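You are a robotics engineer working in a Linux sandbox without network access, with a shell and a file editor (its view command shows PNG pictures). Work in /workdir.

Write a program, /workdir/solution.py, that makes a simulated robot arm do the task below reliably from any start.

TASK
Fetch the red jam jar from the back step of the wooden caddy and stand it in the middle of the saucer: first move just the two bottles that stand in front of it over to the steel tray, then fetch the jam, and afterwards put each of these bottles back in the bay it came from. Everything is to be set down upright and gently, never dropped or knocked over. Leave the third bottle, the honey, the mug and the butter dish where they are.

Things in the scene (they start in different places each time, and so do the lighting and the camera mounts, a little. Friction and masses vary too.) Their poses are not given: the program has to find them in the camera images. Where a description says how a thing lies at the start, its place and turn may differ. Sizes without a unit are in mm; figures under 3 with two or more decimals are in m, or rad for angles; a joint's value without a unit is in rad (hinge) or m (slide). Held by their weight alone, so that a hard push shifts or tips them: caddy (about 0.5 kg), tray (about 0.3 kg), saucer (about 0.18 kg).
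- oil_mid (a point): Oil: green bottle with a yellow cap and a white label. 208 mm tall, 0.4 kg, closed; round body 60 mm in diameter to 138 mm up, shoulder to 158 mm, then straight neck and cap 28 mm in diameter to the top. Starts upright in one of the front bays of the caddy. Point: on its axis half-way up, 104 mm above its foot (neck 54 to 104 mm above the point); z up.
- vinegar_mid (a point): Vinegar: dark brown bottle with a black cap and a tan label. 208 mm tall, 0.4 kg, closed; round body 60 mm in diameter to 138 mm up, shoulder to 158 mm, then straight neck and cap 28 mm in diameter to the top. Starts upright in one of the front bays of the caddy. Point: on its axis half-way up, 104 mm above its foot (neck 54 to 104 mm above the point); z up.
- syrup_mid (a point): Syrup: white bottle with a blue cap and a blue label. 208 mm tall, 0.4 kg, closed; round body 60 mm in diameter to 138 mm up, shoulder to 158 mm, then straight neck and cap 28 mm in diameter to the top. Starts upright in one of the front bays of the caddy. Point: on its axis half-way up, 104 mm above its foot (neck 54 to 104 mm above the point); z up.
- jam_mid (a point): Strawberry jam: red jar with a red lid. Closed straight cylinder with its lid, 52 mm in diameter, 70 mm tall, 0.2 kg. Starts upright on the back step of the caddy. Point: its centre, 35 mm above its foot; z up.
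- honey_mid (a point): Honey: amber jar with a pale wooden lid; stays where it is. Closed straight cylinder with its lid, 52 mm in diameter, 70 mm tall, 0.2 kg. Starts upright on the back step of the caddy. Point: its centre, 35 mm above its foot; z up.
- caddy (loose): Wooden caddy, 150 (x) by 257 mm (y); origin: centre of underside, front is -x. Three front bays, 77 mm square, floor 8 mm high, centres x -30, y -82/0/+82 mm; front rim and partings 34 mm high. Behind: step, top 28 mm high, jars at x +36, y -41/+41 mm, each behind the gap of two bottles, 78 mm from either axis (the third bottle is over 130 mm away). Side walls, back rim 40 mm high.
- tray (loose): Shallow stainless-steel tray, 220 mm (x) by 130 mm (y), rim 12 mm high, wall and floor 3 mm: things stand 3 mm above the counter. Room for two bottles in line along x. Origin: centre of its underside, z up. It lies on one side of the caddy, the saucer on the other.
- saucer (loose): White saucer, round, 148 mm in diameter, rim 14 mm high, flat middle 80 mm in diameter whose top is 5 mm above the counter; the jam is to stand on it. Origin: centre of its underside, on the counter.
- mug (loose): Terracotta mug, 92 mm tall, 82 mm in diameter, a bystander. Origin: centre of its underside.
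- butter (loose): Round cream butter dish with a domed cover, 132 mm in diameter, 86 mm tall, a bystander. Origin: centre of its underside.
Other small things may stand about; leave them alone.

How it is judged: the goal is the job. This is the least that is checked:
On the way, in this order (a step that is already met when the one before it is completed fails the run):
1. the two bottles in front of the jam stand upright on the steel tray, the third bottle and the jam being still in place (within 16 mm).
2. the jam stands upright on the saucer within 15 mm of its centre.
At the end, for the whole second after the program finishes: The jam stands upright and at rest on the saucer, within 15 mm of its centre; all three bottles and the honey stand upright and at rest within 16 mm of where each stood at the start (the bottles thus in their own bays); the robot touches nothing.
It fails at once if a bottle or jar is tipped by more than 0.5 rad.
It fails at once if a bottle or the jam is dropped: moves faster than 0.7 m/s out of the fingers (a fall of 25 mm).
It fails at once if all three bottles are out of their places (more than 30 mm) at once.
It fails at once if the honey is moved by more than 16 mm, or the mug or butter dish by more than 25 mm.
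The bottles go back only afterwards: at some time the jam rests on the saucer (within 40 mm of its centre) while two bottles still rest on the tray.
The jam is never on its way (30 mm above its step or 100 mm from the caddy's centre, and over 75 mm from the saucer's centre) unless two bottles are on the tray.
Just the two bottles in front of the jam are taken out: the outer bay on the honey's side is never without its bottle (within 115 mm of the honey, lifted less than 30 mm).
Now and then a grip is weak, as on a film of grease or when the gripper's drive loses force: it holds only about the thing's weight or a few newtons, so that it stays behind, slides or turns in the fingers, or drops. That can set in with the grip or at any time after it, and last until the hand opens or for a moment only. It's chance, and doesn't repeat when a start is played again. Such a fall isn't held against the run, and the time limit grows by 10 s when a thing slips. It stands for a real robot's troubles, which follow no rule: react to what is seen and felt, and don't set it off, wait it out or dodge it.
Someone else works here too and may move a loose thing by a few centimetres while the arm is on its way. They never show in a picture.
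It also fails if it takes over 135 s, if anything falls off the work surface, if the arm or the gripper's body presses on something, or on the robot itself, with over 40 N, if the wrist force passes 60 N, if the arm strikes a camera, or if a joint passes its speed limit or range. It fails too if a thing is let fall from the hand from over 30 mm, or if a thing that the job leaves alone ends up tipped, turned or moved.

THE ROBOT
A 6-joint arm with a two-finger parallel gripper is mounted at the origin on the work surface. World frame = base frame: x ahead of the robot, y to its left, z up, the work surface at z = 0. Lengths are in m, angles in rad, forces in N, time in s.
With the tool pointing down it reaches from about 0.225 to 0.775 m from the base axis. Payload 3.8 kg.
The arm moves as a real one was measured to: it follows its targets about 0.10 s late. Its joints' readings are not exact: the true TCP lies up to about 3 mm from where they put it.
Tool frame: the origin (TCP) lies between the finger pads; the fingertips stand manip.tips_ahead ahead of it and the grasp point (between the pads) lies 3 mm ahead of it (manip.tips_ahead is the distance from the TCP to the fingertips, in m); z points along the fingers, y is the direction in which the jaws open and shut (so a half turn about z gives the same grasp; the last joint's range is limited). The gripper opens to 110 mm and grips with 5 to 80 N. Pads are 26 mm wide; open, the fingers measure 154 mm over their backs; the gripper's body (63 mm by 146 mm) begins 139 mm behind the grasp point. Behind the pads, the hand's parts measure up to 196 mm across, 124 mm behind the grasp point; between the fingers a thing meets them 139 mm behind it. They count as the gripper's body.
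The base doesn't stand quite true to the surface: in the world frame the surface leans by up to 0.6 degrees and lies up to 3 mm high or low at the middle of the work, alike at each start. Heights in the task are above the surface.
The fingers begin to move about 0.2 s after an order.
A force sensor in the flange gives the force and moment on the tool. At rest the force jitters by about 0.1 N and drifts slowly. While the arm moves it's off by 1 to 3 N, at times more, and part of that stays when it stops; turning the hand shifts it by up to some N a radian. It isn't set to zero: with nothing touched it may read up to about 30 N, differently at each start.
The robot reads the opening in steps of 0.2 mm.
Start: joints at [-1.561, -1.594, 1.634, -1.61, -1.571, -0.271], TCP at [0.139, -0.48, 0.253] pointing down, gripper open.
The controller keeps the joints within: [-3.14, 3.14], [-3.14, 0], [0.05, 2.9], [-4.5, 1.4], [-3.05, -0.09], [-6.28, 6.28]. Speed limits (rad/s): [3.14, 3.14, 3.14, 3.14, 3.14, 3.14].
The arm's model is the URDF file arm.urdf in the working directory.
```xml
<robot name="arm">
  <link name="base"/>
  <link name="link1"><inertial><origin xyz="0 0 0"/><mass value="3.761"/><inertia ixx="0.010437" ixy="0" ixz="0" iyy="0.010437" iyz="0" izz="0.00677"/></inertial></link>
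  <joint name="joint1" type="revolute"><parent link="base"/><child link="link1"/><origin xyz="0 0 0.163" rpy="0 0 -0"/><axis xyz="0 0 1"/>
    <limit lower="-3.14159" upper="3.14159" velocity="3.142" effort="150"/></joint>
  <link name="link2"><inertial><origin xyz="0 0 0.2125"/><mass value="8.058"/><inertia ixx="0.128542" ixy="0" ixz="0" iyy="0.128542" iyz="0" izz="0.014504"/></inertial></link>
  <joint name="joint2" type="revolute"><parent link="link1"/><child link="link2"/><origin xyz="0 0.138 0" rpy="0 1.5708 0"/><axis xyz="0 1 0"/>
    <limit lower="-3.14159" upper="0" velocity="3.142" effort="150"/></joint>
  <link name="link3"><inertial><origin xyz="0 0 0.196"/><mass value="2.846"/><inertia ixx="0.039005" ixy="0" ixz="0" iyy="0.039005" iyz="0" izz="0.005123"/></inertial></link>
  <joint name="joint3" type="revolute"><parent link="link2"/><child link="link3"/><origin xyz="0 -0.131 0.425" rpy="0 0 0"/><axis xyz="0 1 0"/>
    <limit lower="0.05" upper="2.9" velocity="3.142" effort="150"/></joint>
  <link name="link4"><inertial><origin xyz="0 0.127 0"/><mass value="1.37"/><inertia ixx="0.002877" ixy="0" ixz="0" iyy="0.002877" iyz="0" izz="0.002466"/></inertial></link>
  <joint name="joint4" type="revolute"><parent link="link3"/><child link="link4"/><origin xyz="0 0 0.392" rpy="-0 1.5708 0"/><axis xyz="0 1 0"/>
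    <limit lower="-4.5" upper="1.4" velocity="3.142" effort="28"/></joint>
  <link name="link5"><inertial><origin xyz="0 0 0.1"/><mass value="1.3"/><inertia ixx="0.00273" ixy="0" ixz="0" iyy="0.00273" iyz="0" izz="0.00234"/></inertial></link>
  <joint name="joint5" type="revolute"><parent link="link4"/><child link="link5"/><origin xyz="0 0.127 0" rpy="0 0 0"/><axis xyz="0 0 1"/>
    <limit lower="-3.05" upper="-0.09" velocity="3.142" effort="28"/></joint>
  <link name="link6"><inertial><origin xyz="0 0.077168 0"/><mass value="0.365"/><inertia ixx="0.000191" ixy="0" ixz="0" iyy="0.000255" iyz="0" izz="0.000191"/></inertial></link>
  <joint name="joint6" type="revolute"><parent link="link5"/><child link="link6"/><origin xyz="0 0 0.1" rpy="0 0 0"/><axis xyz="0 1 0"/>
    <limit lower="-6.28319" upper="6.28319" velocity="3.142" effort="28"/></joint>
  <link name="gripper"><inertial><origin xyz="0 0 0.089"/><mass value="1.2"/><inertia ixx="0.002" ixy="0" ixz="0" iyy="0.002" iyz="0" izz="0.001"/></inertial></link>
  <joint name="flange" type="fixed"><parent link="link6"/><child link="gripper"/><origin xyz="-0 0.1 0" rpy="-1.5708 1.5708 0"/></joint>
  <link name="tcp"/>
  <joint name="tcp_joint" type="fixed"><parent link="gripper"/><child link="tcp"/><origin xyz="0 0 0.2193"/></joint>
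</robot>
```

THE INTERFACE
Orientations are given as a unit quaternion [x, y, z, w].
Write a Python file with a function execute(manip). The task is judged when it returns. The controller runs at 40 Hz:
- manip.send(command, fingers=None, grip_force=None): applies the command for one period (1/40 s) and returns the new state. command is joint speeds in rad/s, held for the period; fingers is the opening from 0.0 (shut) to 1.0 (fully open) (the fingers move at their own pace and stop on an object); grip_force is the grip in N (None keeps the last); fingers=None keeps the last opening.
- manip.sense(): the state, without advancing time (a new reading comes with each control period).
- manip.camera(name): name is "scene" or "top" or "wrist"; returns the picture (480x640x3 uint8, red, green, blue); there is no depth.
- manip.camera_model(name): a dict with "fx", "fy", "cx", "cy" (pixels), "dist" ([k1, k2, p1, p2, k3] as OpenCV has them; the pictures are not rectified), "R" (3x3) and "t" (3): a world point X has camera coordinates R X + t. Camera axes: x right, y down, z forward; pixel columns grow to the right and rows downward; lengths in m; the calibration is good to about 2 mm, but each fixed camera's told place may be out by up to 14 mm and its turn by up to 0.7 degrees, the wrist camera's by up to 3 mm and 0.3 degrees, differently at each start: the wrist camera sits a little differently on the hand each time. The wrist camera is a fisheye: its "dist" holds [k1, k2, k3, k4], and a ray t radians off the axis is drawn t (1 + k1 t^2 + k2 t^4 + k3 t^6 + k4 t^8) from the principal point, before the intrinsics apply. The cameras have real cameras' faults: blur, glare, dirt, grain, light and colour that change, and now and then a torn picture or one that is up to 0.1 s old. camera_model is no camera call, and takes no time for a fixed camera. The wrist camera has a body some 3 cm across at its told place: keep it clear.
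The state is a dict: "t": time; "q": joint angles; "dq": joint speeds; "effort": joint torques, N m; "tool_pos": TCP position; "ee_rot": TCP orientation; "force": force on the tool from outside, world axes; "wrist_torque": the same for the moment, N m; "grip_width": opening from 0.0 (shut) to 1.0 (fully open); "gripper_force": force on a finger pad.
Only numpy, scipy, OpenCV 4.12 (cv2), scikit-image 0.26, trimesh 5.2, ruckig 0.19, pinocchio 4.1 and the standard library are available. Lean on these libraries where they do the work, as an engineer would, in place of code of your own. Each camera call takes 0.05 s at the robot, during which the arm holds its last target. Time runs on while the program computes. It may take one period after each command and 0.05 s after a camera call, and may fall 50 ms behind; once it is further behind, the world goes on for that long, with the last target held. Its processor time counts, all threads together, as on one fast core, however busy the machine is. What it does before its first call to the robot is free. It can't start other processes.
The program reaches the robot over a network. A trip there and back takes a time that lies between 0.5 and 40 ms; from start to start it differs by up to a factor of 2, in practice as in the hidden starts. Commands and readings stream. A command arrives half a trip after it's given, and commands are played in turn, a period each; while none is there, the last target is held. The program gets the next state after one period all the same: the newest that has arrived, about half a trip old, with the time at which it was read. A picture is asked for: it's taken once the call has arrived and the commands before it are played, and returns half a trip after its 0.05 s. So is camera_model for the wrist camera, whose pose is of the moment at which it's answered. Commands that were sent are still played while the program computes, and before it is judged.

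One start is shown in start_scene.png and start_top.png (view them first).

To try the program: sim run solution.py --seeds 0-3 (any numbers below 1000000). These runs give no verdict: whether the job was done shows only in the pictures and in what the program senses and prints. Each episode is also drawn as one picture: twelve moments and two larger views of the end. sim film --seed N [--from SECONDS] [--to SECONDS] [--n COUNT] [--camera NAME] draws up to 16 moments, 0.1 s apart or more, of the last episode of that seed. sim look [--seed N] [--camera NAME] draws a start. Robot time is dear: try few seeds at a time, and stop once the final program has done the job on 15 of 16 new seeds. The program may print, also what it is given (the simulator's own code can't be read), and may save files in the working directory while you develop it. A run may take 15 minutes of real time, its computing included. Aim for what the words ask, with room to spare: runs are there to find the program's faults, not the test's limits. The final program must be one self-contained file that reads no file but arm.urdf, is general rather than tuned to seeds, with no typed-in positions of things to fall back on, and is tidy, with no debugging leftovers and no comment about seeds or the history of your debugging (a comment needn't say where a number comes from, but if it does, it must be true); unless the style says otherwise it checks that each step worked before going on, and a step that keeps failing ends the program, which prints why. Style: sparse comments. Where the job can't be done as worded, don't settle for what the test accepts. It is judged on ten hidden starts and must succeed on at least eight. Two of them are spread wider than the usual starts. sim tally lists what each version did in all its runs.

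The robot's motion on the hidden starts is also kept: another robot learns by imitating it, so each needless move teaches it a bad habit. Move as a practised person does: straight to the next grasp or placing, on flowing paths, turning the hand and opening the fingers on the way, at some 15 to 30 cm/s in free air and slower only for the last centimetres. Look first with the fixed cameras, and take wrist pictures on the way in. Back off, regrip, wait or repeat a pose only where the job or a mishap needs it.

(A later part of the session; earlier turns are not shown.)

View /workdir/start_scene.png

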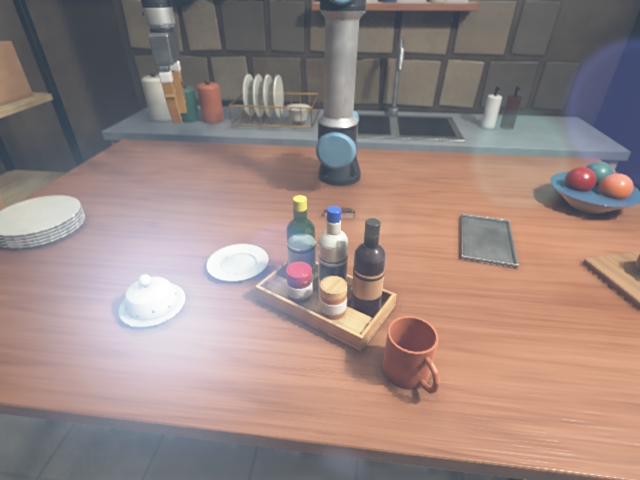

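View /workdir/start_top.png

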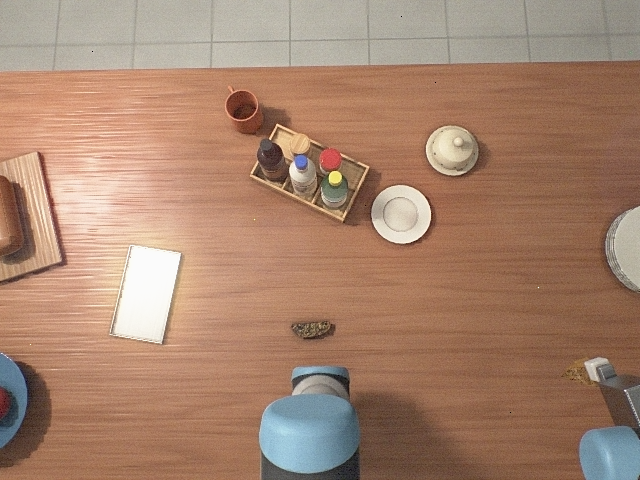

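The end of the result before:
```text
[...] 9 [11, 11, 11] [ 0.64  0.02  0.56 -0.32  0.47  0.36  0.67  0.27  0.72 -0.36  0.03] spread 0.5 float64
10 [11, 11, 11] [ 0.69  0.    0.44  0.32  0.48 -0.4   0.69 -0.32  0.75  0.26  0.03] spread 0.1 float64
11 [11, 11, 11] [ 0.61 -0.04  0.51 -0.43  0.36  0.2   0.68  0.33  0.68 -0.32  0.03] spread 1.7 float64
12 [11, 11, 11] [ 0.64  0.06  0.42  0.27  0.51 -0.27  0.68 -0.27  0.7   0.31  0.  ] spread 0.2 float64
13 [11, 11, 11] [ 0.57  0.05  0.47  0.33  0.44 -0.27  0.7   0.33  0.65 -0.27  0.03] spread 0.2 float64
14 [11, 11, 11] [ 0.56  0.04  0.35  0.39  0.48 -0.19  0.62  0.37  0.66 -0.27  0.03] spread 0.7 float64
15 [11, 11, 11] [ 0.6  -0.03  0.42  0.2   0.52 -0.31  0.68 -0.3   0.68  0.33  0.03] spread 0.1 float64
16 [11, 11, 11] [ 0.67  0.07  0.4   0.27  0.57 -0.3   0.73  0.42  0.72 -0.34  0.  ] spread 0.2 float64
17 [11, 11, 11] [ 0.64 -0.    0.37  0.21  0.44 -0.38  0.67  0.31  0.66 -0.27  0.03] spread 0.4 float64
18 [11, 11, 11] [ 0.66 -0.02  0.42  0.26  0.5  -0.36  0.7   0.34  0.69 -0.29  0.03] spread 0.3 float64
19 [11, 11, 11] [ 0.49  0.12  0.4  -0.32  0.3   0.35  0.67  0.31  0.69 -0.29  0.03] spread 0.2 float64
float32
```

```bash
cd /workdir; sim run solution.py --seeds 1000-1007 | grep -v printed
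```

```text
seed 1000: ran (39.22 s, 0.97 s of it while the program computed)
  peaks (forces smoothed over 0.04 s; joint_speed as a share of its limit): {'wrist_N': 10.45, 'joint_speed': 0.31}; upsets: ['tray was moved 30 mm at 4.4 s']
    Done: the jam is on the saucer and the bottles are back in their bays.
seed 1001: ran (42.29 s, 0.62 s of it while the program computed)
  peaks (forces smoothed over 0.04 s; joint_speed as a share of its limit): {'wrist_N': 9.84, 'joint_speed': 0.4}; upsets: ['tray was moved 31 mm at 7.5 s']
    Done: the jam is on the saucer and the bottles are back in their bays.
seed 1002: ran (41.2 s, 1.01 s of it while the program computed)
  peaks (forces smoothed over 0.04 s; joint_speed as a share of its limit): {'wrist_N': 7.93, 'joint_speed': 0.45}
    Done: the jam is on the saucer and the bottles are back in their bays.
seed 1003: ran (47.58 s, 1.1 s of it while the program computed)
  peaks (forces smoothed over 0.04 s; joint_speed as a share of its limit): {'wrist_N': 10.95, 'joint_speed': 0.37}; upsets: ['tray was moved 34 mm at 7.7 s']
    Done: the jam is on the saucer and the bottles are back in their bays.
seed 1004: ran (42.13 s, 1.12 s of it while the program computed)
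  peaks (forces smoothed over 0.04 s; joint_speed as a share of its limit): {'wrist_N': 10.45, 'joint_speed': 0.32}; upsets: ['tray was moved 32 mm at 7.0 s']
    Done: the jam is on the saucer and the bottles are back in their bays.
seed 1005: ran (38.6 s, 0.94 s of it while the program computed)
  peaks (forces smoothed over 0.04 s; joint_speed as a share of its limit): {'wrist_N': 10.51, 'joint_speed': 0.31}
    Done: the jam is on the saucer and the bottles are back in their bays.
seed 1006: ran (40.46 s, 0.77 s of it while the program computed)
  peaks (forces smoothed over 0.04 s; joint_speed as a share of its limit): {'wrist_N': 9.56, 'joint_speed': 0.25}; upsets: ['tray was moved 27 mm at 7.0 s']
    Done: the jam is on the saucer and the bottles are back in their bays.
seed 1007: ran (37.56 s, 1.04 s of it while the program computed)
  peaks (forces smoothed over 0.04 s; joint_speed as a share of its limit): {'wrist_N': 10.17, 'joint_speed': 0.35}; upsets: ['tray was moved 19 mm at 4.9 s']
    Done: the jam is on the saucer and the bottles are back in their bays.
seed 1000 drawn, picture: /workdir/pics/film_58_1000.png
seed 1001 drawn, picture: /workdir/pics/film_58_1001.png
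seed 1002 drawn, picture: /workdir/pics/film_58_1002.png
seed 1003 drawn, picture: /workdir/pics/film_58_1003.png
seed 1004 drawn, picture: /workdir/pics/film_58_1004.png
seed 1005 drawn, picture: /workdir/pics/film_58_1005.png
seed 1006 drawn, picture: /workdir/pics/film_58_1006.png
seed 1007 drawn, picture: /workdir/pics/film_58_1007.png
8 run
```

```bash
cd /workdir; sim run solution.py --seeds 1008-1015 | grep -v -E "printed|drawn"; python - <<'E'
import cv2,glob,numpy as np
for k,rg in enumerate((range(1000,1008),range(1008,1016))):
    T=[]
    for s in rg:
        im=cv2.imread(glob.glob('pics/film_*_%d.png'%s)[0])
        a=cv2.resize(im[50:190,50:270],None,fx=2.2,fy=2.2,interpolation=cv2.INTER_CUBIC); b=cv2.resize(im[500:640,950:1170],None,fx=2.2,fy=2.2,interpolation=cv2.INTER_CUBIC)
        t=np.hstack([a,b]); cv2.putText(t,str(s),(5,25),0,.8,(0,255,255),2); T.append(t)
    cv2.imwrite('dev/end%d.png'%k,np.vstack([np.hstack(T[i:i+2]) for i in range(0,8,2)]))
E
```

View /workdir/dev/end0.png

View /workdir/dev/end1.png

```text
seed 1008: ran (2.89 s, 1.26 s of it while the program computed)
  peaks (forces smoothed over 0.04 s; joint_speed as a share of its limit): {'wrist_N': 0.04, 'joint_speed': 0.0}
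    Stopped: the fixed cameras do not show the caddy.
seed 1009: ran (40.97 s, 0.96 s of it while the program computed)
  peaks (forces smoothed over 0.04 s; joint_speed as a share of its limit): {'wrist_N': 9.99, 'joint_speed': 0.38}; upsets: ['tray was moved 32 mm at 7.2 s']
    Done: the jam is on the saucer and the bottles are back in their bays.
seed 1010: ran (43.86 s, 0.81 s of it while the program computed)
  peaks (forces smoothed over 0.04 s; joint_speed as a share of its limit): {'wrist_N': 12.51, 'joint_speed': 0.23}
    Done: the jam is on the saucer and the bottles are back in their bays.
seed 1011: ran (39.75 s, 0.93 s of it while the program computed)
  peaks (forces smoothed over 0.04 s; joint_speed as a share of its limit): {'wrist_N': 10.88, 'joint_speed': 0.43}; upsets: ['tray was moved 32 mm at 6.2 s']
    Done: the jam is on the saucer and the bottles are back in their bays.
seed 1012: ran (40.48 s, 1.47 s of it while the program computed)
  peaks (forces smoothed over 0.04 s; joint_speed as a share of its limit): {'wrist_N': 9.07, 'joint_speed': 0.33}
    Done: the jam is on the saucer and the bottles are back in their bays.
seed 1013: ran (47.94 s, 0.7 s of it while the program computed)
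  peaks (forces smoothed over 0.04 s; joint_speed as a share of its limit): {'wrist_N': 8.55, 'joint_speed': 0.41}; upsets: ['tray was moved 30 mm at 8.2 s']
    Done: the jam is on the saucer and the bottles are back in their bays.
seed 1014: ran (45.53 s, 1.03 s of it while the program computed)
  peaks (forces smoothed over 0.04 s; joint_speed as a share of its limit): {'wrist_N': 10.65, 'joint_speed': 0.26}
    Done: the jam is on the saucer and the bottles are back in their bays.
seed 1015: ran (40.69 s, 0.94 s of it while the program computed)
  peaks (forces smoothed over 0.04 s; joint_speed as a share of its limit): {'wrist_N': 11.26, 'joint_speed': 0.24}; upsets: ['tray was moved 29 mm at 7.0 s']
    Done: the jam is on the saucer and the bottles are back in their bays.
8 run
Traceback (most recent call last):
  File "<stdin>", line 5, in <module>
IndexError: list index out of range
```

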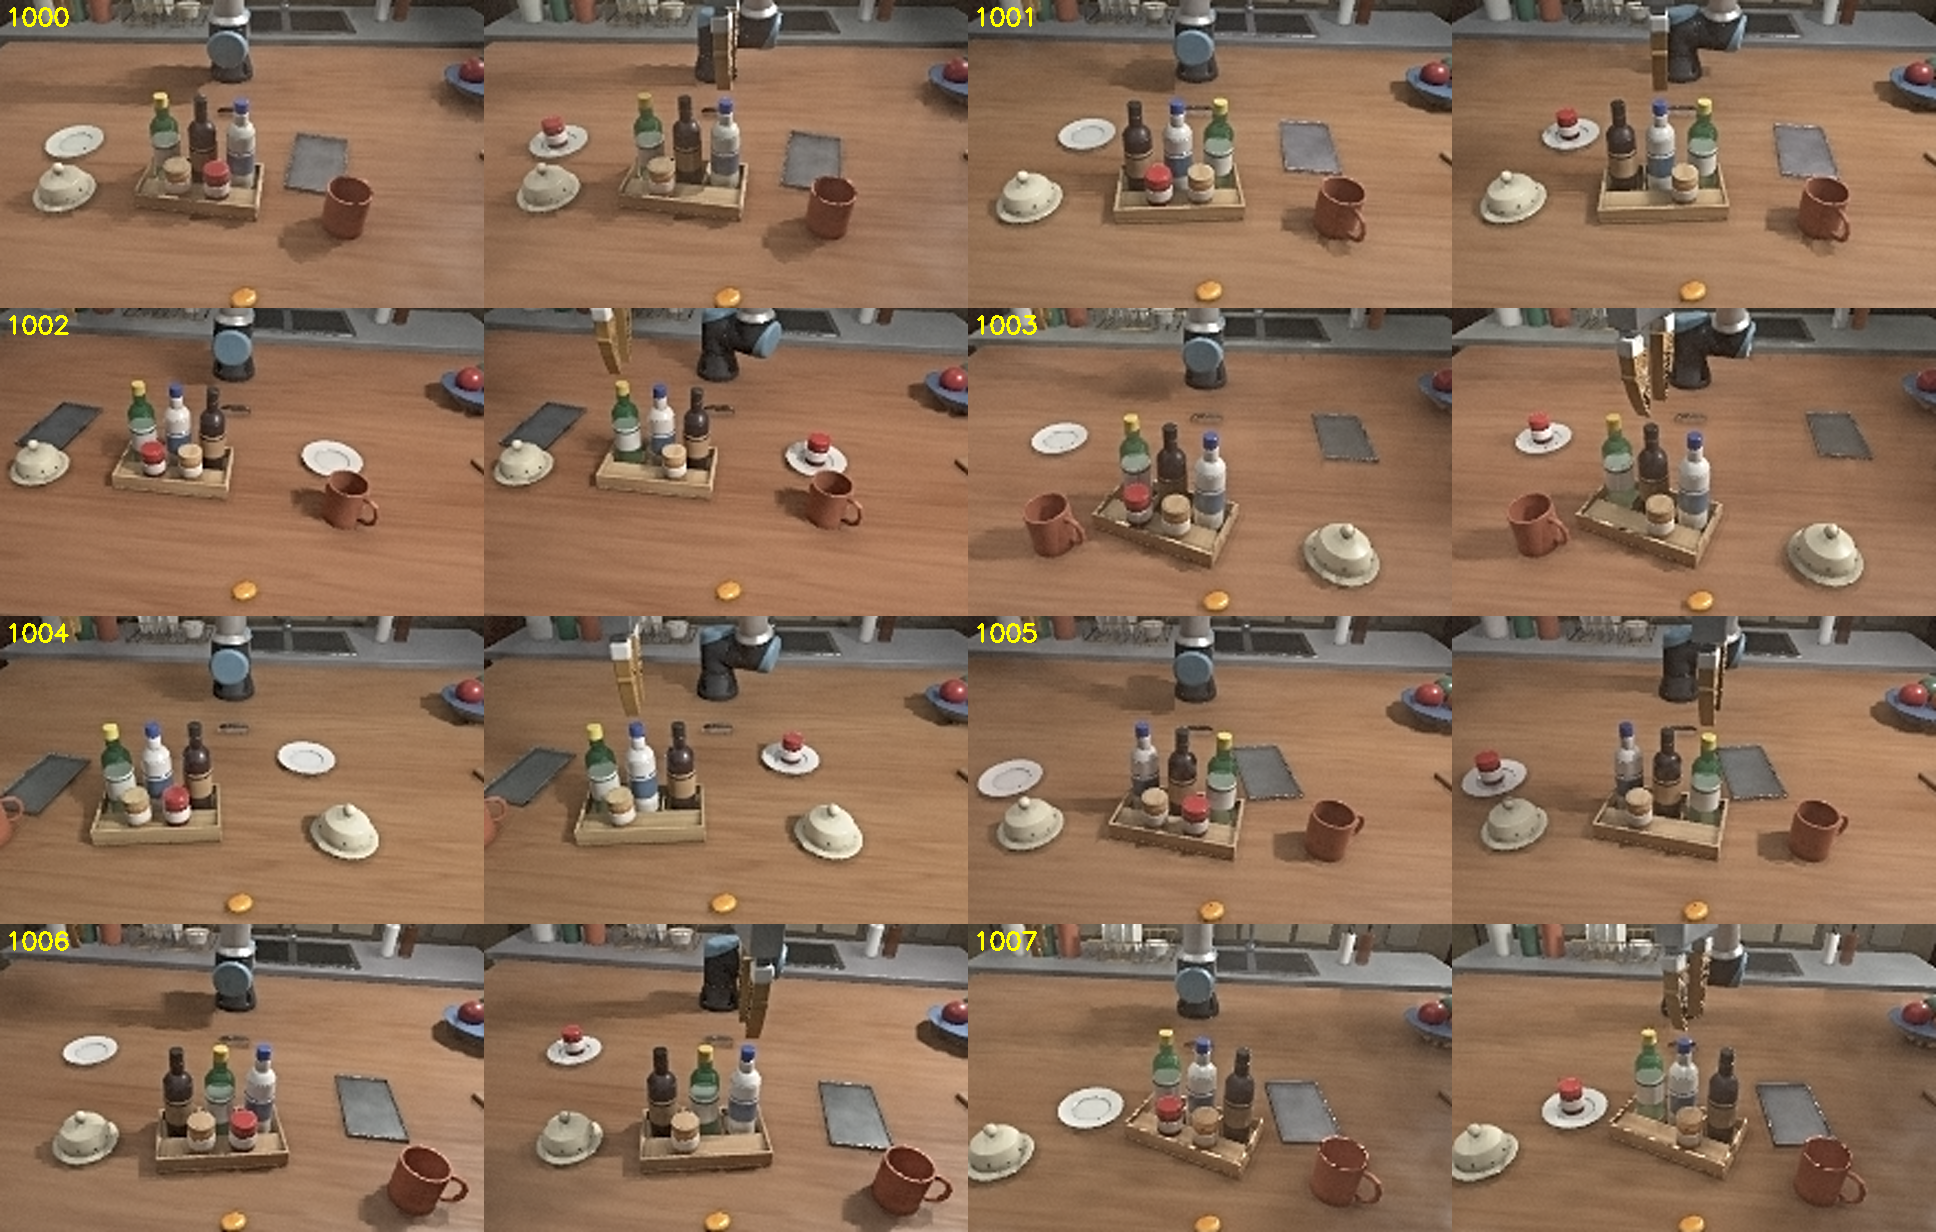

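```text
The path /workdir/dev/end1.png does not exist. Please provide a valid path.
```

```bash
cd /workdir && cat dev/cap.py dev/t7.py && sim look --seed 1008 --camera top; sim look --seed 1008 --camera scene; ls pics | tail -30; ls data | head -80
```

```bash
cd /workdir && sed -n 1,620p solution.py
```

```text
import numpy as np, pickle, os, time
def execute(manip):
    d={}
    d['s']=manip.sense()
    for n in ('top','scene','wrist'):
        d[n]=[manip.camera(n) for _ in range(3 if n!='wrist' else 1)]
        d[n+'_m']=manip.camera_model(n)
    d['s2']=manip.sense()
    name="%.4f"%abs(d["top_m"]["t"][0]+d["top_m"]["t"][1])
    pickle.dump(d,open('/workdir/data/c%s.pkl'%name,'wb'))
    print(name)
import sys,pickle; sys.path.insert(0,'/workdir')
from solution import *
cv2.setNumThreads(1)
for i in range(20):
    d=pickle.load(open('data/s%02d.pkl'%i,'rb')); R=[]
    for k in range(3):
        class M:
            tips_ahead=.022
            sense=lambda s:d['s2']; camera=lambda s,n:d[n][k]; camera_model=lambda s,n:d[n+'_m']
        j=Job(M()); R.append(np.r_[np.concatenate([t.pos[:2] for t in j.scene[5:]]),j.half_turn/100])
    print(i,[len(r) for r in R],R[0].round(2),'spread %.1f'%(np.ptp(R,axis=0).max()*1000), j.jam.pos.dtype, )
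print(View(d['top'][0],d['top_m']).find_edges([]).field.dtype)
picture: /workdir/pics/look_6.png
picture: /workdir/pics/look_7.png
film_49_16.png
film_50_16.png
film_58_1000.png
film_58_1001.png
film_58_1002.png
film_58_1003.png
film_58_1004.png
film_58_1005.png
film_58_1006.png
film_58_1007.png
film_66_1009.png
film_66_1010.png
film_66_1011.png
film_66_1012.png
film_66_1013.png
film_66_1014.png
film_66_1015.png
look_1.png
look_2.png
look_3.png
look_4.png
look_5.png
look_6.png
look_7.png
part_0_8.png
part_1_13.png
part_2_12.png
part_3_14.png
part_4_14.png
part_5_16.png
r0.pkl
r0.txt
r1.pkl
r1.txt
r10.pkl
r10.txt
r11.pkl
r11.txt
r12.pkl
r12.txt
r13.pkl
r13.txt
r14.pkl
r14.txt
r15.pkl
r15.txt
r16.pkl
r16.txt
r2.pkl
r2.txt
r3.pkl
r3.txt
r4.pkl
r4.txt
r5.pkl
r5.txt
r6.pkl
r6.txt
r7.pkl
r7.txt
r8.pkl
r8.txt
r9.pkl
r9.txt
s00.pkl
s01.pkl
s02.pkl
s03.pkl
s04.pkl
s05.pkl
s06.pkl
s07.pkl
s08.pkl
s09.pkl
s10.pkl
s11.pkl
s12.pkl
s13.pkl
s14.pkl
s15.pkl
s16.pkl
s17.pkl
s18.pkl
s19.pkl
```

```text
"""Fetch the jam from behind two bottles, stand it on the saucer, and put the bottles back."""
import itertools
from collections import deque
from dataclasses import dataclass

import cv2
import numpy as np
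import pinocchio as pin
from scipy.interpolate import BSpline
from scipy.ndimage import uniform_filter1d
from scipy.optimize import minimize
from scipy.spatial.transform import Rotation
from skimage.graph import route_through_array

UP = np.array([0.0, 0.0, 1.0])


class Failure(Exception):
    """The job cannot go on."""


class Mishap(Exception):
    """A try went wrong; the hand is empty and may try again."""


def rot_z(angle):
    c, s = np.cos(angle), np.sin(angle)
    return np.array([[c, -s, 0.0], [s, c, 0.0], [0.0, 0.0, 1.0]])


def wrap(angle):
    return (angle + np.pi) % (2 * np.pi) - np.pi


# ---------------------------------------------------------------- shapes

def circle(r, z, step=0.006):
    """Edge samples: rows of point and tangent."""
    a = np.linspace(0, 2 * np.pi, max(24, int(2 * np.pi * r / step)), endpoint=False)
    c, s = np.cos(a), np.sin(a)
    return np.c_[r * c, r * s, np.full_like(a, z), -s, c, np.zeros_like(a)]


def line(a, b, step=0.008):
    a, b = np.array(a, float), np.array(b, float)
    length = np.linalg.norm(b - a)
    n = max(2, int(length / step))
    points = a + np.outer((np.arange(n) + 0.5) / n, b - a)
    return np.c_[points, np.tile((b - a) / length, (n, 1))]


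def rectangle(hx, hy, z, z_front=None):
    zf = z if z_front is None else z_front
    return np.vstack([line((-hx, -hy, zf), (-hx, hy, zf)), line((hx, -hy, z), (hx, hy, z)),
                      line((-hx, -hy, z), (hx, -hy, z)), line((-hx, hy, z), (hx, hy, z))])


def turned_surface(*rings):
    """Surface samples, rows of point and normal, from profile pieces (r0, z0, r1, z1, number of rings)."""
    rows = []
    for r0, z0, r1, z1, count in rings:
        for u in (np.arange(count) + 0.5) / count:
            ring = circle(r0 + u * (r1 - r0), z0 + u * (z1 - z0), 0.007)
            rows.append(np.c_[ring[:, :3], ring[:, 4] * (z1 - z0), -ring[:, 3] * (z1 - z0), np.full(len(ring), r0 - r1)])
    return np.vstack(rows)


@dataclass(eq=False)
class Shape:
    edges: np.ndarray
    outline: np.ndarray = None   # level edges, for the search over the whole counter
    cylinders: tuple = ()        # radius, bottom, top
    boxes: tuple = ()            # low corner, high corner
    surface: np.ndarray = None   # for watching it in the fingers
    round: bool = True

    @property
    def height(self):
        return self.cylinders[-1][2]

    @property
    def grip_width(self):
        return 2 * self.cylinders[-1][0]


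BOTTLE = Shape(np.vstack([circle(0.014, 0.208, 0.003), circle(0.030, 0.138), circle(0.030, 0.0)]),
               cylinders=((0.030, 0.0, 0.138), (0.014, 0.160, 0.208)),
               surface=turned_surface((0.030, 0.0, 0.030, 0.138, 11), (0.030, 0.138, 0.014, 0.158, 3),
                                      (0.014, 0.158, 0.014, 0.208, 7), (0.014, 0.208, 0.005, 0.208, 3)))
JAR = Shape(np.vstack([circle(0.026, 0.070, 0.004), circle(0.026, 0.0)]), cylinders=((0.026, 0.0, 0.070),),
            surface=turned_surface((0.026, 0.0, 0.026, 0.070, 12), (0.026, 0.070, 0.010, 0.070, 5)))
MUG = Shape(np.vstack([circle(0.041, 0.092), circle(0.036, 0.092), circle(0.041, 0.0)]),
            outline=circle(0.039, 0.092), cylinders=((0.041, 0.0, 0.092),))
BUTTER = Shape(circle(0.066, 0.010), outline=circle(0.066, 0.010), cylinders=((0.047, 0.010, 0.045),))
SAUCER = Shape(np.vstack([circle(0.074, 0.013), circle(0.041, 0.005, 0.012)]), outline=circle(0.074, 0.013))
TRAY = Shape(np.vstack([rectangle(0.110, 0.065, 0.012), rectangle(0.110, 0.065, 0.0)]),
             outline=rectangle(0.109, 0.064, 0.010),
             boxes=(((-0.110, -0.065, 0.0), (0.110, 0.065, 0.012)),), round=False)
CADDY = Shape(np.vstack([rectangle(0.075, 0.1285, 0.040, 0.034), rectangle(0.0688, 0.1224, 0.040, 0.034),
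                         rectangle(0.075, 0.1285, 0.0), line((0.0085, -0.12, 0.028), (0.0085, 0.12, 0.028))]
                        + [line((-0.068, y, 0.034), (0.008, y, 0.034)) for y in (-0.0435, -0.0385, 0.0385, 0.0435)]),
              outline=np.vstack([rectangle(0.075, 0.1285, 0.038), rectangle(0.069, 0.122, 0.038)]),
              boxes=(((-0.075, -0.1285, 0.0), (0.075, 0.1285, 0.028)),), round=False)
BAYS = np.array([[-0.030, y, 0.008] for y in (-0.082, 0.0, 0.082)])
STEP_PLACES = np.array([[0.036, y, 0.028] for y in (-0.041, 0.041)])
TRAY_FLOOR, SAUCER_FLOOR = 0.003, 0.005
LEEWAY = {CADDY: 0.004, SAUCER: 0.007, TRAY: 0.018}  # how well a set-down must be aimed
KEEP_OFF = {BOTTLE: 0.030, JAR: 0.026, MUG: 0.075, BUTTER: 0.066}  # radii; the mug's takes in its handle


class Thing:
    """A shape with a pose; `base` is the thing it stands on, and moves with."""

    def __init__(self, name, shape, pos=(0, 0, 0), base=None):
        self.name, self.shape, self.base = name, shape, base
        self.pos, self.rot = np.array(pos, float), np.eye(3)
        self.doubt = np.inf  # how far off the wrist camera's last fix of it may be

    @property
    def yaw(self):
        return np.arctan2(self.rot[1, 0], self.rot[0, 0])

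    def to_world(self, local):
        return self.pos + np.asarray(local) @ self.rot.T

    def to_local(self, world):
        return (np.asarray(world) - self.pos) @ self.rot

    def contour(self, eye):
        """Edges and silhouette lines as seen from `eye`: points and tangents."""
        parts = [self.shape.edges]
        ex, ey, _ = self.to_local(eye)
        for r, z0, z1 in self.shape.cylinders:
            if np.hypot(ex, ey) > 3 * r:
                for side in (-1, 1):
                    a = np.arctan2(ey, ex) + side * np.arccos(r / np.hypot(ex, ey))
                    parts.append(line((r * np.cos(a), r * np.sin(a), z0), (r * np.cos(a), r * np.sin(a), z1), 0.005))
        edges = np.vstack(parts)
        return self.to_world(edges[:, :3]), edges[:, 3:] @ self.rot.T

    def hides(self, points, eye, skin=0.001):
        p = self.to_local(points)
        d = self.to_local(eye) - p
        d[np.abs(d) < 1e-9] = 1e-9
        hidden = np.zeros(len(p), bool)
        for r, z0, z1 in self.shape.cylinders:
            ta, tb = (z0 + skin - p[:, 2]) / d[:, 2], (z1 - skin - p[:, 2]) / d[:, 2]
            lo, hi = np.maximum(np.minimum(ta, tb), 0), np.minimum(np.maximum(ta, tb), 1)
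            t = np.clip(-(p[:, :2] * d[:, :2]).sum(1) / (d[:, :2] ** 2).sum(1), lo, hi)
            hidden |= (lo < hi) & (np.hypot(*(p[:, :2] + t[:, None] * d[:, :2]).T) < r - skin / 2)
        for low, high in self.shape.boxes:
            ta, tb = (np.add(low, skin) - p) / d, (np.subtract(high, skin) - p) / d
            hidden |= np.maximum(np.minimum(ta, tb).max(1), 0) < np.minimum(np.maximum(ta, tb).min(1), 1)
        return hidden


def group_of(thing, scene):
    return [thing] + [other for other in scene if other.base is thing]


def place_group(thing, scene, pos, yaw):
    shift_things(group_of(thing, scene), thing.pos.copy(), np.r_[pos - thing.pos, 0, 0, wrap(yaw - thing.yaw)])


def shift_things(things, pivot, twist):
    turn = pin.exp3(twist[3:])
    for thing in things:
        thing.pos = pivot + turn @ (thing.pos - pivot) + twist[:3]
        thing.rot = turn @ thing.rot


# ---------------------------------------------------------------- vision

def edge_field(lab, valid):
    """Colour edges as double-angle vectors: raw, and saturating above the picture's own grain."""
    gx, gy = cv2.Sobel(lab, cv2.CV_32F, 1, 0), cv2.Sobel(lab, cv2.CV_32F, 0, 1)
    weights = np.array([[1.0, 4.0, 4.0]], np.float32)
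    xx, yy, xy = (cv2.transform(cv2.multiply(a, b), weights) for a, b in ((gx, gx), (gy, gy), (gx, gy)))
    power = xx + yy
    grain = np.median(power[::4, ::4][valid[::4, ::4] > 0])
    gain = valid / (power + 6 * grain + 100)
    a, b = xx - yy, 2 * xy
    return cv2.merge([a, b, power]), cv2.merge([a * gain, b * gain])


def sample(field, u, v, mode=cv2.INTER_LINEAR):
    return cv2.remap(field, u.astype(np.float32, copy=False), v.astype(np.float32, copy=False), mode)


class View:
    """A picture with the camera that took it."""

    def __init__(self, image, model, fisheye=False):
        self.R, self.t = np.asarray(model["R"]), np.asarray(model["t"])
        self.eye = -self.R.T @ self.t
        self.focal, self.centre = np.array([model["fx"], model["fy"]]), np.array([model["cx"], model["cy"]])
        self.dist, self.fisheye = np.asarray(model["dist"]), fisheye
        self.lab = cv2.GaussianBlur(cv2.cvtColor(image, cv2.COLOR_RGB2LAB).astype(np.float32), (5, 5), 0.9)

    def find_edges(self, blind):
        """`blind` holds point sets whose hulls cover what is to be ignored."""
        self.valid = np.zeros(self.lab.shape[:2], np.uint8)
        self.valid[3:-3, 3:-3] = 1
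        for points in blind:
            cv2.fillConvexPoly(self.valid, cv2.convexHull(self.project(points).round().astype(np.int32)), 0)
        self.raw, self.field = edge_field(self.lab, self.valid)
        self.soft = cv2.GaussianBlur(self.field, (7, 7), 1.3)
        return self

    def displace(self, shift):
        self.eye = self.eye + shift
        self.t = -self.R @ self.eye

    def project(self, points):
        c = points @ self.R.T + self.t
        k = self.dist
        if self.fisheye:
            rho = np.hypot(c[:, 0], c[:, 1]) + 1e-9
            a = np.arctan2(rho, c[:, 2])
            xy = c[:, :2] * (a * np.polyval([k[3], k[2], k[1], k[0], 1], a * a) / rho)[:, None]
        else:
            x, y = (c[:, :2] / np.maximum(c[:, 2:], 1e-3)).T
            r2 = x * x + y * y
            radial = np.polyval([k[4], k[1], k[0], 1], r2)
            xy = np.c_[x * radial + 2 * k[2] * x * y + k[3] * (r2 + 2 * x * x),
                       y * radial + 2 * k[3] * x * y + k[2] * (r2 + 2 * y * y)]
        return xy * self.focal + self.centre

    def sees(self, uv):
        return sample(self.valid, uv[:, :1], uv[:, 1:], cv2.INTER_NEAREST)[:, 0] > 0

    def colours(self, points):
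        uv = self.project(points.reshape(-1, 3)).reshape(-1, points.shape[-2], 2)
        return sample(self.lab, uv[..., 0], uv[..., 1])


class Contour:
    """The unhidden edges of a rigid group in one view, and how they shift along the twists in `axes`."""

    def __init__(self, view, group, scene, pivot, axes):
        points, tangents = map(np.vstack, zip(*(thing.contour(view.eye) for thing in group)))
        shown = np.linalg.norm(points - view.eye, axis=1) > 0.15
        for thing in scene:
            if np.linalg.norm(thing.pos[:2] - pivot[:2]) < 0.35:
                shown[shown] = ~thing.hides(points[shown], view.eye)
        if shown.sum() < 8:
            raise LookupError
        self.view, self.group, self.pivot, self.axes = view, group, pivot, axes
        self.points, self.tangents = points[shown], tangents[shown]
        self.linearise()

    def linearise(self):
        points = self.points
        moves = [self.tangents] + [axis[:3] + (points - self.pivot) @ pin.skew(axis[3:]).T for axis in self.axes]
        uv = self.view.project(np.vstack([points] + [points + 1e-4 * m for m in moves])).reshape(-1, len(points), 2)
        self.uv, run, self.flow = uv[0], (uv[1] - uv[0]) / 1e-4, (uv[2:] - uv[0]) / 1e-4
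        angle, length = np.arctan2(run[:, 0], -run[:, 1]), np.hypot(*run.T)
        self.normal = np.c_[np.cos(angle), np.sin(angle)]
        self.double = np.c_[np.cos(2 * angle), np.sin(2 * angle)].astype(np.float32)
        self.weight = np.minimum(length / np.median(length), 1).astype(np.float32)

    def move(self, step):
        twist = step @ self.axes
        turn = pin.exp3(twist[3:])
        shift_things(self.group, self.pivot, twist)
        self.points = (self.points - self.pivot) @ turn.T + self.pivot + twist[:3]
        self.tangents, self.pivot = self.tangents @ turn.T, self.pivot + twist[:3]
        self.linearise()

    def best_step(self, steps, most=120):
        """The step, among those offered, that lays the contour on the most edges."""
        pick = slice(None, None, -(-len(self.uv) // most))
        steps32, flow, uv = (a.astype(np.float32) for a in (steps, self.flow[:, pick], self.uv[pick]))
        seen = sample(self.view.soft, uv[:, 0] + steps32 @ flow[..., 0], uv[:, 1] + steps32 @ flow[..., 1],
                      cv2.INTER_NEAREST)
        return steps[np.argmax(seen.reshape(len(steps), -1) @ (self.double[pick] * self.weight[pick, None]).ravel())]

    def fine_step(self, window, prior, offset):
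        """A robust least-squares step towards the nearest edges."""
        d = np.arange(-4, 4.1, 0.5)
        u, v = (self.uv[:, i, None] + self.normal[:, i, None] * d for i in (0, 1))
        raw = sample(self.view.raw, u, v)
        power = (raw[..., :2] * self.double[:, None]).sum(2) + raw[..., 2]
        match = (sample(self.view.field, u, v) * self.double[:, None]).sum(2)[:, 1:-1]
        left, mid, right = power[:, :-2], power[:, 1:-1], power[:, 2:]
        merit = ((mid > left) & (mid >= right)) * np.maximum(match, 0) * np.exp(-0.5 * (d[1:-1] / window) ** 2)
        at = np.arange(len(u)), merit.argmax(1)
        subpixel = (right - left)[at] / np.maximum((2 * mid - left - right)[at], 1e-3)
        error = d[1:-1][at[1]] + 0.25 * np.clip(subpixel, -1, 1)
        jac = (self.flow * self.normal).sum(2).T
        weighted = jac.T * (0.1 * merit[at] * self.weight)
        info = weighted @ jac + np.diag(1 / np.square(prior))
        step = np.linalg.solve(info, weighted @ error - offset / np.square(prior))
        return step, np.sqrt(np.diag(np.linalg.inv(info)))

    def support(self):
        """How well the contour lies on edges, 0 to 1, and the share of it that is in sight."""
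        seen = self.view.sees(self.uv) * self.weight
        match = (sample(self.view.field, self.uv[:, :1], self.uv[:, 1:])[:, 0] * self.double).sum(1)
        return float(match @ seen / (seen.sum() + 3)), float(seen.sum() / self.weight.sum())


@dataclass
class Match:
    score: float = 0.0
    in_sight: float = 0.0
    sigma: float = np.inf

    @property
    def good(self):
        return self.score > 0.36 and self.in_sight > 0.25 and self.sigma < 0.006


def grid(*spans):
    ticks = [np.arange(-round(half / step), round(half / step) + 1) * step for half, step in spans]
    return np.stack(np.meshgrid(*ticks, indexing="ij"), -1).reshape(-1, len(spans))


def align(view, group, scene, pivot, axes, grids, prior):
    """Move a rigid group along `axes` until it matches the picture: grid searches, then least squares."""
    try:
        for steps in grids:
            contour = Contour(view, group, scene, pivot, axes)
            contour.move(contour.best_step(steps))
            pivot = contour.pivot
    except LookupError:
        return Match()
    offset = np.zeros(len(axes))
    for window in (2.5, 1.5, 1.2):
        step, sigma = contour.fine_step(window, prior, offset)
        contour.move(step)
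        offset += step
    return Match(*contour.support(), sigma[:2].max())


def locate(view, thing, scene, reach):
    """Find a standing thing, with what stands on it, within `reach` of its believed place.
    It stays where it was unless the match is good."""
    group, pos, yaw = group_of(thing, scene), thing.pos.copy(), thing.yaw
    turn = 0.0 if thing.shape.round else 1.0
    step = np.clip(3 * np.linalg.norm(view.eye - pos) / view.focal[0], 0.004, 0.006)
    grids = [grid((reach, step), (reach, step), (turn * 0.14, 0.07), (0, 1)),
             grid((0.006, 0.002), (0.006, 0.002), (turn * 0.05, 0.025), (0, 1))]
    match = align(view, group, scene, pos, np.eye(6)[[0, 1, 5, 2]], grids, [0.02, 0.02, 0.1 * turn + 1e-4, 0.003])
    if match.good:
        pos, yaw = np.r_[thing.pos[:2], pos[2]], thing.yaw
    place_group(thing, scene, pos, yaw)
    return match


def fit_lean(view, thing, scene):
    """Let a thing that has been located as if upright lean about its top."""
    grids = [grid((0.006, 0.003), (0.006, 0.003), (0.36, 0.04), (0.36, 0.04)),
             grid((0.004, 0.002), (0.004, 0.002), (0.06, 0.02), (0.06, 0.02))]
    top = thing.to_world(UP * thing.shape.height)
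    return align(view, [thing], scene, top, np.eye(6)[[0, 1, 3, 4]], grids, [0.01, 0.01, 0.05, 0.05])


CELL = 0.004
AREA_X, AREA_Y = np.arange(0.12, 0.95, CELL), np.arange(-0.70, 0.70, CELL)


def plan_edges(view, z):
    """Edges in the picture as laid flat on the plane at height z; rows run along x, columns along y."""
    coarse = np.stack(np.meshgrid(AREA_X[::4], AREA_Y[::4], [z], indexing="ij"), -1)[:, :, 0]
    uv = view.project(coarse.reshape(-1, 3)).reshape(*coarse.shape[:2], 2).astype(np.float32)
    uv = cv2.warpAffine(uv, np.eye(2, 3) * 4, (len(AREA_Y), len(AREA_X)), borderMode=cv2.BORDER_REPLICATE)
    flat = cv2.remap(view.lab, uv, None, cv2.INTER_LINEAR, borderMode=cv2.BORDER_REPLICATE)
    return edge_field(flat, cv2.remap(view.valid, uv, None, cv2.INTER_NEAREST))[1]


def outline_scores(field, outline, yaw):
    points, tangents = outline[:, :3] @ rot_z(yaw).T, outline[:, 3:] @ rot_z(yaw).T
    half = int(np.abs(points[:, :2]).max() / CELL) + 2
    cells = (points[:, :2] / CELL).round().astype(int) + half
    angle = 2 * np.arctan2(tangents[:, 1], -tangents[:, 0])
    kernel = np.zeros((2 * half + 1, 2 * half + 1, 2), np.float32)
    np.add.at(kernel, (cells[:, 0], cells[:, 1]), np.c_[np.cos(angle), np.sin(angle)] / len(points))
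    return sum(cv2.filter2D(field[..., i], -1, kernel[..., i], borderType=cv2.BORDER_CONSTANT) for i in (0, 1))


def candidates(views, shape, allowed, count):
    """The likeliest places and turns for a shape anywhere on the counter, allowing for the cameras' errors."""
    fields = [cv2.GaussianBlur(plan_edges(view, shape.outline[0, 2]), (3, 3), 0.7) for view in views]
    yaws = [0.0] if shape.round else np.linspace(-np.pi / 2, np.pi / 2, 27)
    slack = np.ones((9, 9), np.uint8)
    scores = np.array([sum(cv2.dilate(outline_scores(f, shape.outline, yaw), slack) for f in fields) for yaw in yaws])
    best = cv2.blur(scores.max(0), (5, 5)) * allowed
    for _ in range(count):
        i, j = np.unravel_index(best.argmax(), best.shape)
        yield np.array([AREA_X[i], AREA_Y[j], 0.0]), yaws[scores[:, i, j].argmax()]
        cv2.circle(best, (int(j), int(i)), int(0.05 / CELL), 0, -1)


def search_counter(views, thing, scene, allowed):
    """Put a thing where the fixed cameras agree on it. Returns how far off each camera sees it,
    or None if neither does."""
    trials = []
    for pos, yaw in candidates(views, thing.shape, allowed, 2):
        sightings = []
        for view in views:
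            place_group(thing, scene, pos, yaw)
            match = locate(view, thing, scene, 0.035)
            sightings.append((match.good * match.score * min(1, 2 * match.in_sight), *thing.pos, thing.yaw))
        trials.append(np.array(sightings))
        if trials[-1][:, 0].min() > 0.62:
            break
    best = max(trials, key=lambda sightings: np.square(sightings[:, 0]).sum())
    if best[:, 0].max() < 0.4:
        return None
    mean = np.average(best[:, 1:], axis=0, weights=best[:, 0] ** 3)
    place_group(thing, scene, mean[:3], mean[3])
    return (best[:, 1:4] - mean[:3]) * (best[:, :1] > 0)


# ---------------------------------------------------------------- paths

DT = 1 / 40
ACCELERATION = 0.8
SPACING = 0.001


def arc_length(points):
    return np.r_[0, np.cumsum(np.linalg.norm(np.diff(points, axis=0), axis=1))]


def along(points, s, at):
    return np.stack([np.interp(at, s, column) for column in points.T], -1)


def resample(points, count):
    s = arc_length(points)
    return along(points, s, np.linspace(0, s[-1], count))


def ease(x):
    x = np.clip(x, 0, 1)
    return x * x * (3 - 2 * x)


def rough_route(start, end, centres, radii):
    """The cheapest way over a grid, keeping out of the circles and within the arm's reach."""
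    cell, corner = 0.012, np.minimum(start, end) - 0.25
    rows, columns = ((np.abs(end - start) + 0.5) / cell).astype(int)
    places = corner + cell * np.moveaxis(np.mgrid[:rows, :columns], 0, -1)
    inside = np.maximum(radii - np.linalg.norm(places[:, :, None] - centres, axis=-1), 0)
    beyond = np.maximum(np.abs(np.linalg.norm(places, axis=-1) - 0.5) - 0.22, 0)
    cost = 1 + ((inside / 0.02) ** 4).sum(-1) + (beyond / 0.02) ** 2
    ends = [tuple(((p - corner) / cell).round().astype(int)) for p in (start, end)]
    return np.vstack([start, corner + cell * np.array(route_through_array(cost, *ends)[0][1:-1]), end])


def route_around(start, end, centres, radii):
    """A smooth, taut route that keeps as far as it can outside the given circles."""
    points = resample(rough_route(start, end, centres, radii), 24)
    first, second = (np.diff(np.eye(len(points)), n, axis=0) for n in (1, 2))
    stiffness = first.T @ first + 4 * second.T @ second

    def cost(x):
        points[1:-1] = x.reshape(-1, 2) / 100
        away = points[:, None] - centres
        distance = np.linalg.norm(away, axis=2) + 1e-9
        inside = np.maximum(radii - distance, 0)
        slope = 2 * stiffness @ points - 6 * ((inside / distance)[..., None] * away).sum(1)
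        return 1e4 * ((points * (stiffness @ points)).sum() + 3 * np.square(inside).sum()), 100 * slope[1:-1].ravel()

    cost(minimize(cost, 100 * points[1:-1].ravel(), jac=True, method="L-BFGS-B", options={"maxiter": 120}).x)
    return BSpline(np.r_[[0] * 3, np.linspace(0, 1, len(points) - 2), [1] * 3], points, 3)(np.linspace(0, 1, 200))


def flight(route, corners, rise, fall):
    """Lay a height profile, corners of (distance, z), over a route. Its first and last legs are vertical;
    `rise` and `fall` are how much of them may be rounded off."""
    corners = np.array(corners)
    lengths = np.linalg.norm(np.diff(corners, axis=0), axis=1) + 1e-9
    cuts = np.r_[min(rise, lengths[0]), np.minimum(lengths[1:-1] / 2, 0.09), min(fall, lengths[-1])] / lengths
    u = np.linspace(0, 1, 40)[:, None]
    parts = [corners[:1]]
    for i in range(1, len(corners) - 1):
        a, b, c = corners[i - 1:i + 2]
        parts.append((1 - u) ** 2 * (b + (a - b) * cuts[i - 1]) + 2 * u * (1 - u) * b + u * u * (b + (c - b) * cuts[i]))
    profile = np.vstack(parts + [corners[-1:]])
    profile = resample(profile, int(arc_length(profile)[-1] / SPACING) + 3)
    return np.c_[along(route, arc_length(route), profile[:, 0]), profile[:, 1]]


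def upper_hull(points):
    hull = []
    for p in points:
        while len(hull) > 1 and np.linalg.det([hull[-1] - hull[-2], p - hull[-2]]) > -1e-9:
            hull.pop()
        hull.append(p)
    return hull


def straight(start, end):
    return np.linspace(start, end, int(np.linalg.norm(end - start) / SPACING) + 8)


class Path:
    """Tool poses (x, y, z, yaw, tilt) about SPACING apart, run through as fast as their limits and bends allow."""

    def __init__(self, points, angles, limits):
        self.poses = np.c_[points, np.broadcast_to(angles, (len(points), 2))]
        self.limits = np.broadcast_to(limits, len(points))
        self.index = np.arange(len(points))
        self.at, self.speed = 0.0, 0.0
        self.retime()

    def retime(self):
        self.s = arc_length(self.poses[:, :3]) + 1e-5 * self.index
        rates = np.gradient(self.poses, self.s, axis=0)
        bend = uniform_filter1d(np.linalg.norm(np.gradient(rates[:, :3], self.s, axis=0), axis=1), 7)
        squared = np.min([self.limits ** 2, 1.2 * ACCELERATION / (np.abs(bend) + 1e-6),
                          (1.8 / (np.abs(rates[:, 3]) + 4 * np.abs(rates[:, 4]) + 1e-6)) ** 2], axis=0)
        squared[-1] = 0.01 ** 2
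        braking = 2 * ACCELERATION * self.s
        self.allowed = np.sqrt(np.minimum.accumulate((squared + braking)[::-1])[::-1] - braking + 1e-6)

    @property
    def left(self):
        return self.index[-1] - self.at

    def advance(self):
        s = np.interp(self.at, self.index, self.s)
        allowed = np.interp(s + self.speed * DT / 2, self.s, self.allowed)
        self.speed = np.clip(allowed, self.speed - 3 * ACCELERATION * DT, self.speed + ACCELERATION * DT)
        self.at = np.interp(s + self.speed * DT, self.s, self.index)
        return along(self.poses, self.index, self.at)

    def bend(self, shift, by):
        """Shift the rest of the path, wholly so from index `by` on; its height changes sooner."""
        span = max(by - self.at, 4)
        spans = np.array([span, span, min(span, 40), span, span])
        self.poses += ease((self.index[:, None] - self.at) / spans) * shift
        self.retime()


# ---------------------------------------------------------------- arm

GRIP_FORCE = 22.0
STROKE = 0.110
FINGER_SPEED = 0.13
PICTURE_TIME = 0.05
STALEST = 0.1


def tool_down(yaw, tilt=0.0):
    """The tool pointing down, its jaws moving along the direction `yaw`, tilted about that direction."""
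    return rot_z(yaw) @ np.array([[0.0, 1, 0], [1, 0, 0], [0, 0, -1]]) @ pin.exp3(np.array([0, tilt, 0.0]))


def corners_of(*spans):
    return np.array(list(itertools.product(*spans)), float)


class Arm:
    def __init__(self, manip):
        self.manip = manip
        self.model = pin.buildModelFromUrdf("arm.urdf")
        self.data, self.tcp = self.model.createData(), self.model.getFrameId("tcp")
        self.states = deque([manip.sense()], maxlen=14)
        self.q = np.array(self.state["q"])
        pos, rot = self.tool()
        self.pose = np.r_[pos, np.arctan2(rot[1, 1], rot[0, 1]), 0.0]
        self.opening = self.fingers = self.width
        self.lens = manip.camera_model("wrist")
        self.mount = np.asarray(self.lens["R"]) @ rot, np.asarray(self.lens["R"]) @ pos + self.lens["t"]
        self.camera_error = {"top": np.zeros(3), "scene": np.zeros(3)}

    @property
    def state(self):
        return self.states[-1]

    @property
    def width(self):
        return self.state["grip_width"] * STROKE

    @property
    def firm(self):
        return self.state["gripper_force"] > 0.98 * GRIP_FORCE

    def tool(self, ago=0.0):
        times = np.array([state["t"] for state in self.states])
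        pos = along(np.array([state["tool_pos"] for state in self.states]), times, times[-1] - ago)
        quats = np.array([state["ee_rot"] for state in self.states])
        quat = along(quats * np.sign(quats @ quats[-1])[:, None], times, times[-1] - ago)
        return pos, Rotation.from_quat(quat).as_matrix()

    def jolt(self, count=1):
        """The mean of the last `count` force readings, beyond the level of the last third of a second."""
        forces = np.array([state["force"] for state in self.states])
        return forces[-count:].mean(0) - np.median(forces, axis=0)

    def solve(self, pose):
        q, goal = self.q.copy(), pin.SE3(tool_down(*pose[3:]), np.array(pose[:3]))
        for _ in range(10):
            jac = pin.computeFrameJacobian(self.model, self.data, q, self.tcp, pin.LOCAL)
            pin.framesForwardKinematics(self.model, self.data, q)
            error = pin.log6(self.data.oMf[self.tcp].actInv(goal)).vector
            if np.abs(error).max() < 2e-5:
                if np.all((q > self.model.lowerPositionLimit + 0.03) & (q < self.model.upperPositionLimit - 0.03)):
                    return q
                break
            q += np.linalg.solve(jac.T @ jac + 1e-7 * np.eye(6), jac.T @ error)
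        raise Failure(f"{np.round(pose[:3], 3)} is out of reach")

    def step(self, pose=None):
        if pose is not None:
            self.pose = np.array(pose)
        speeds = (self.solve(self.pose) - self.q) / DT
        speeds /= max(1.0, np.abs(speeds).max() / 2.4)
        self.q += speeds * DT
        if self.opening > self.width:
            self.fingers = max(self.fingers, self.width)
        self.fingers += np.clip(self.opening - self.fingers, -FINGER_SPEED * DT, 2 * FINGER_SPEED * DT)
        self.states.append(self.manip.send(speeds, fingers=self.fingers / STROKE, grip_force=GRIP_FORCE))

    def wait(self, seconds, until=lambda: False):
        for _ in range(round(seconds / DT)):
```

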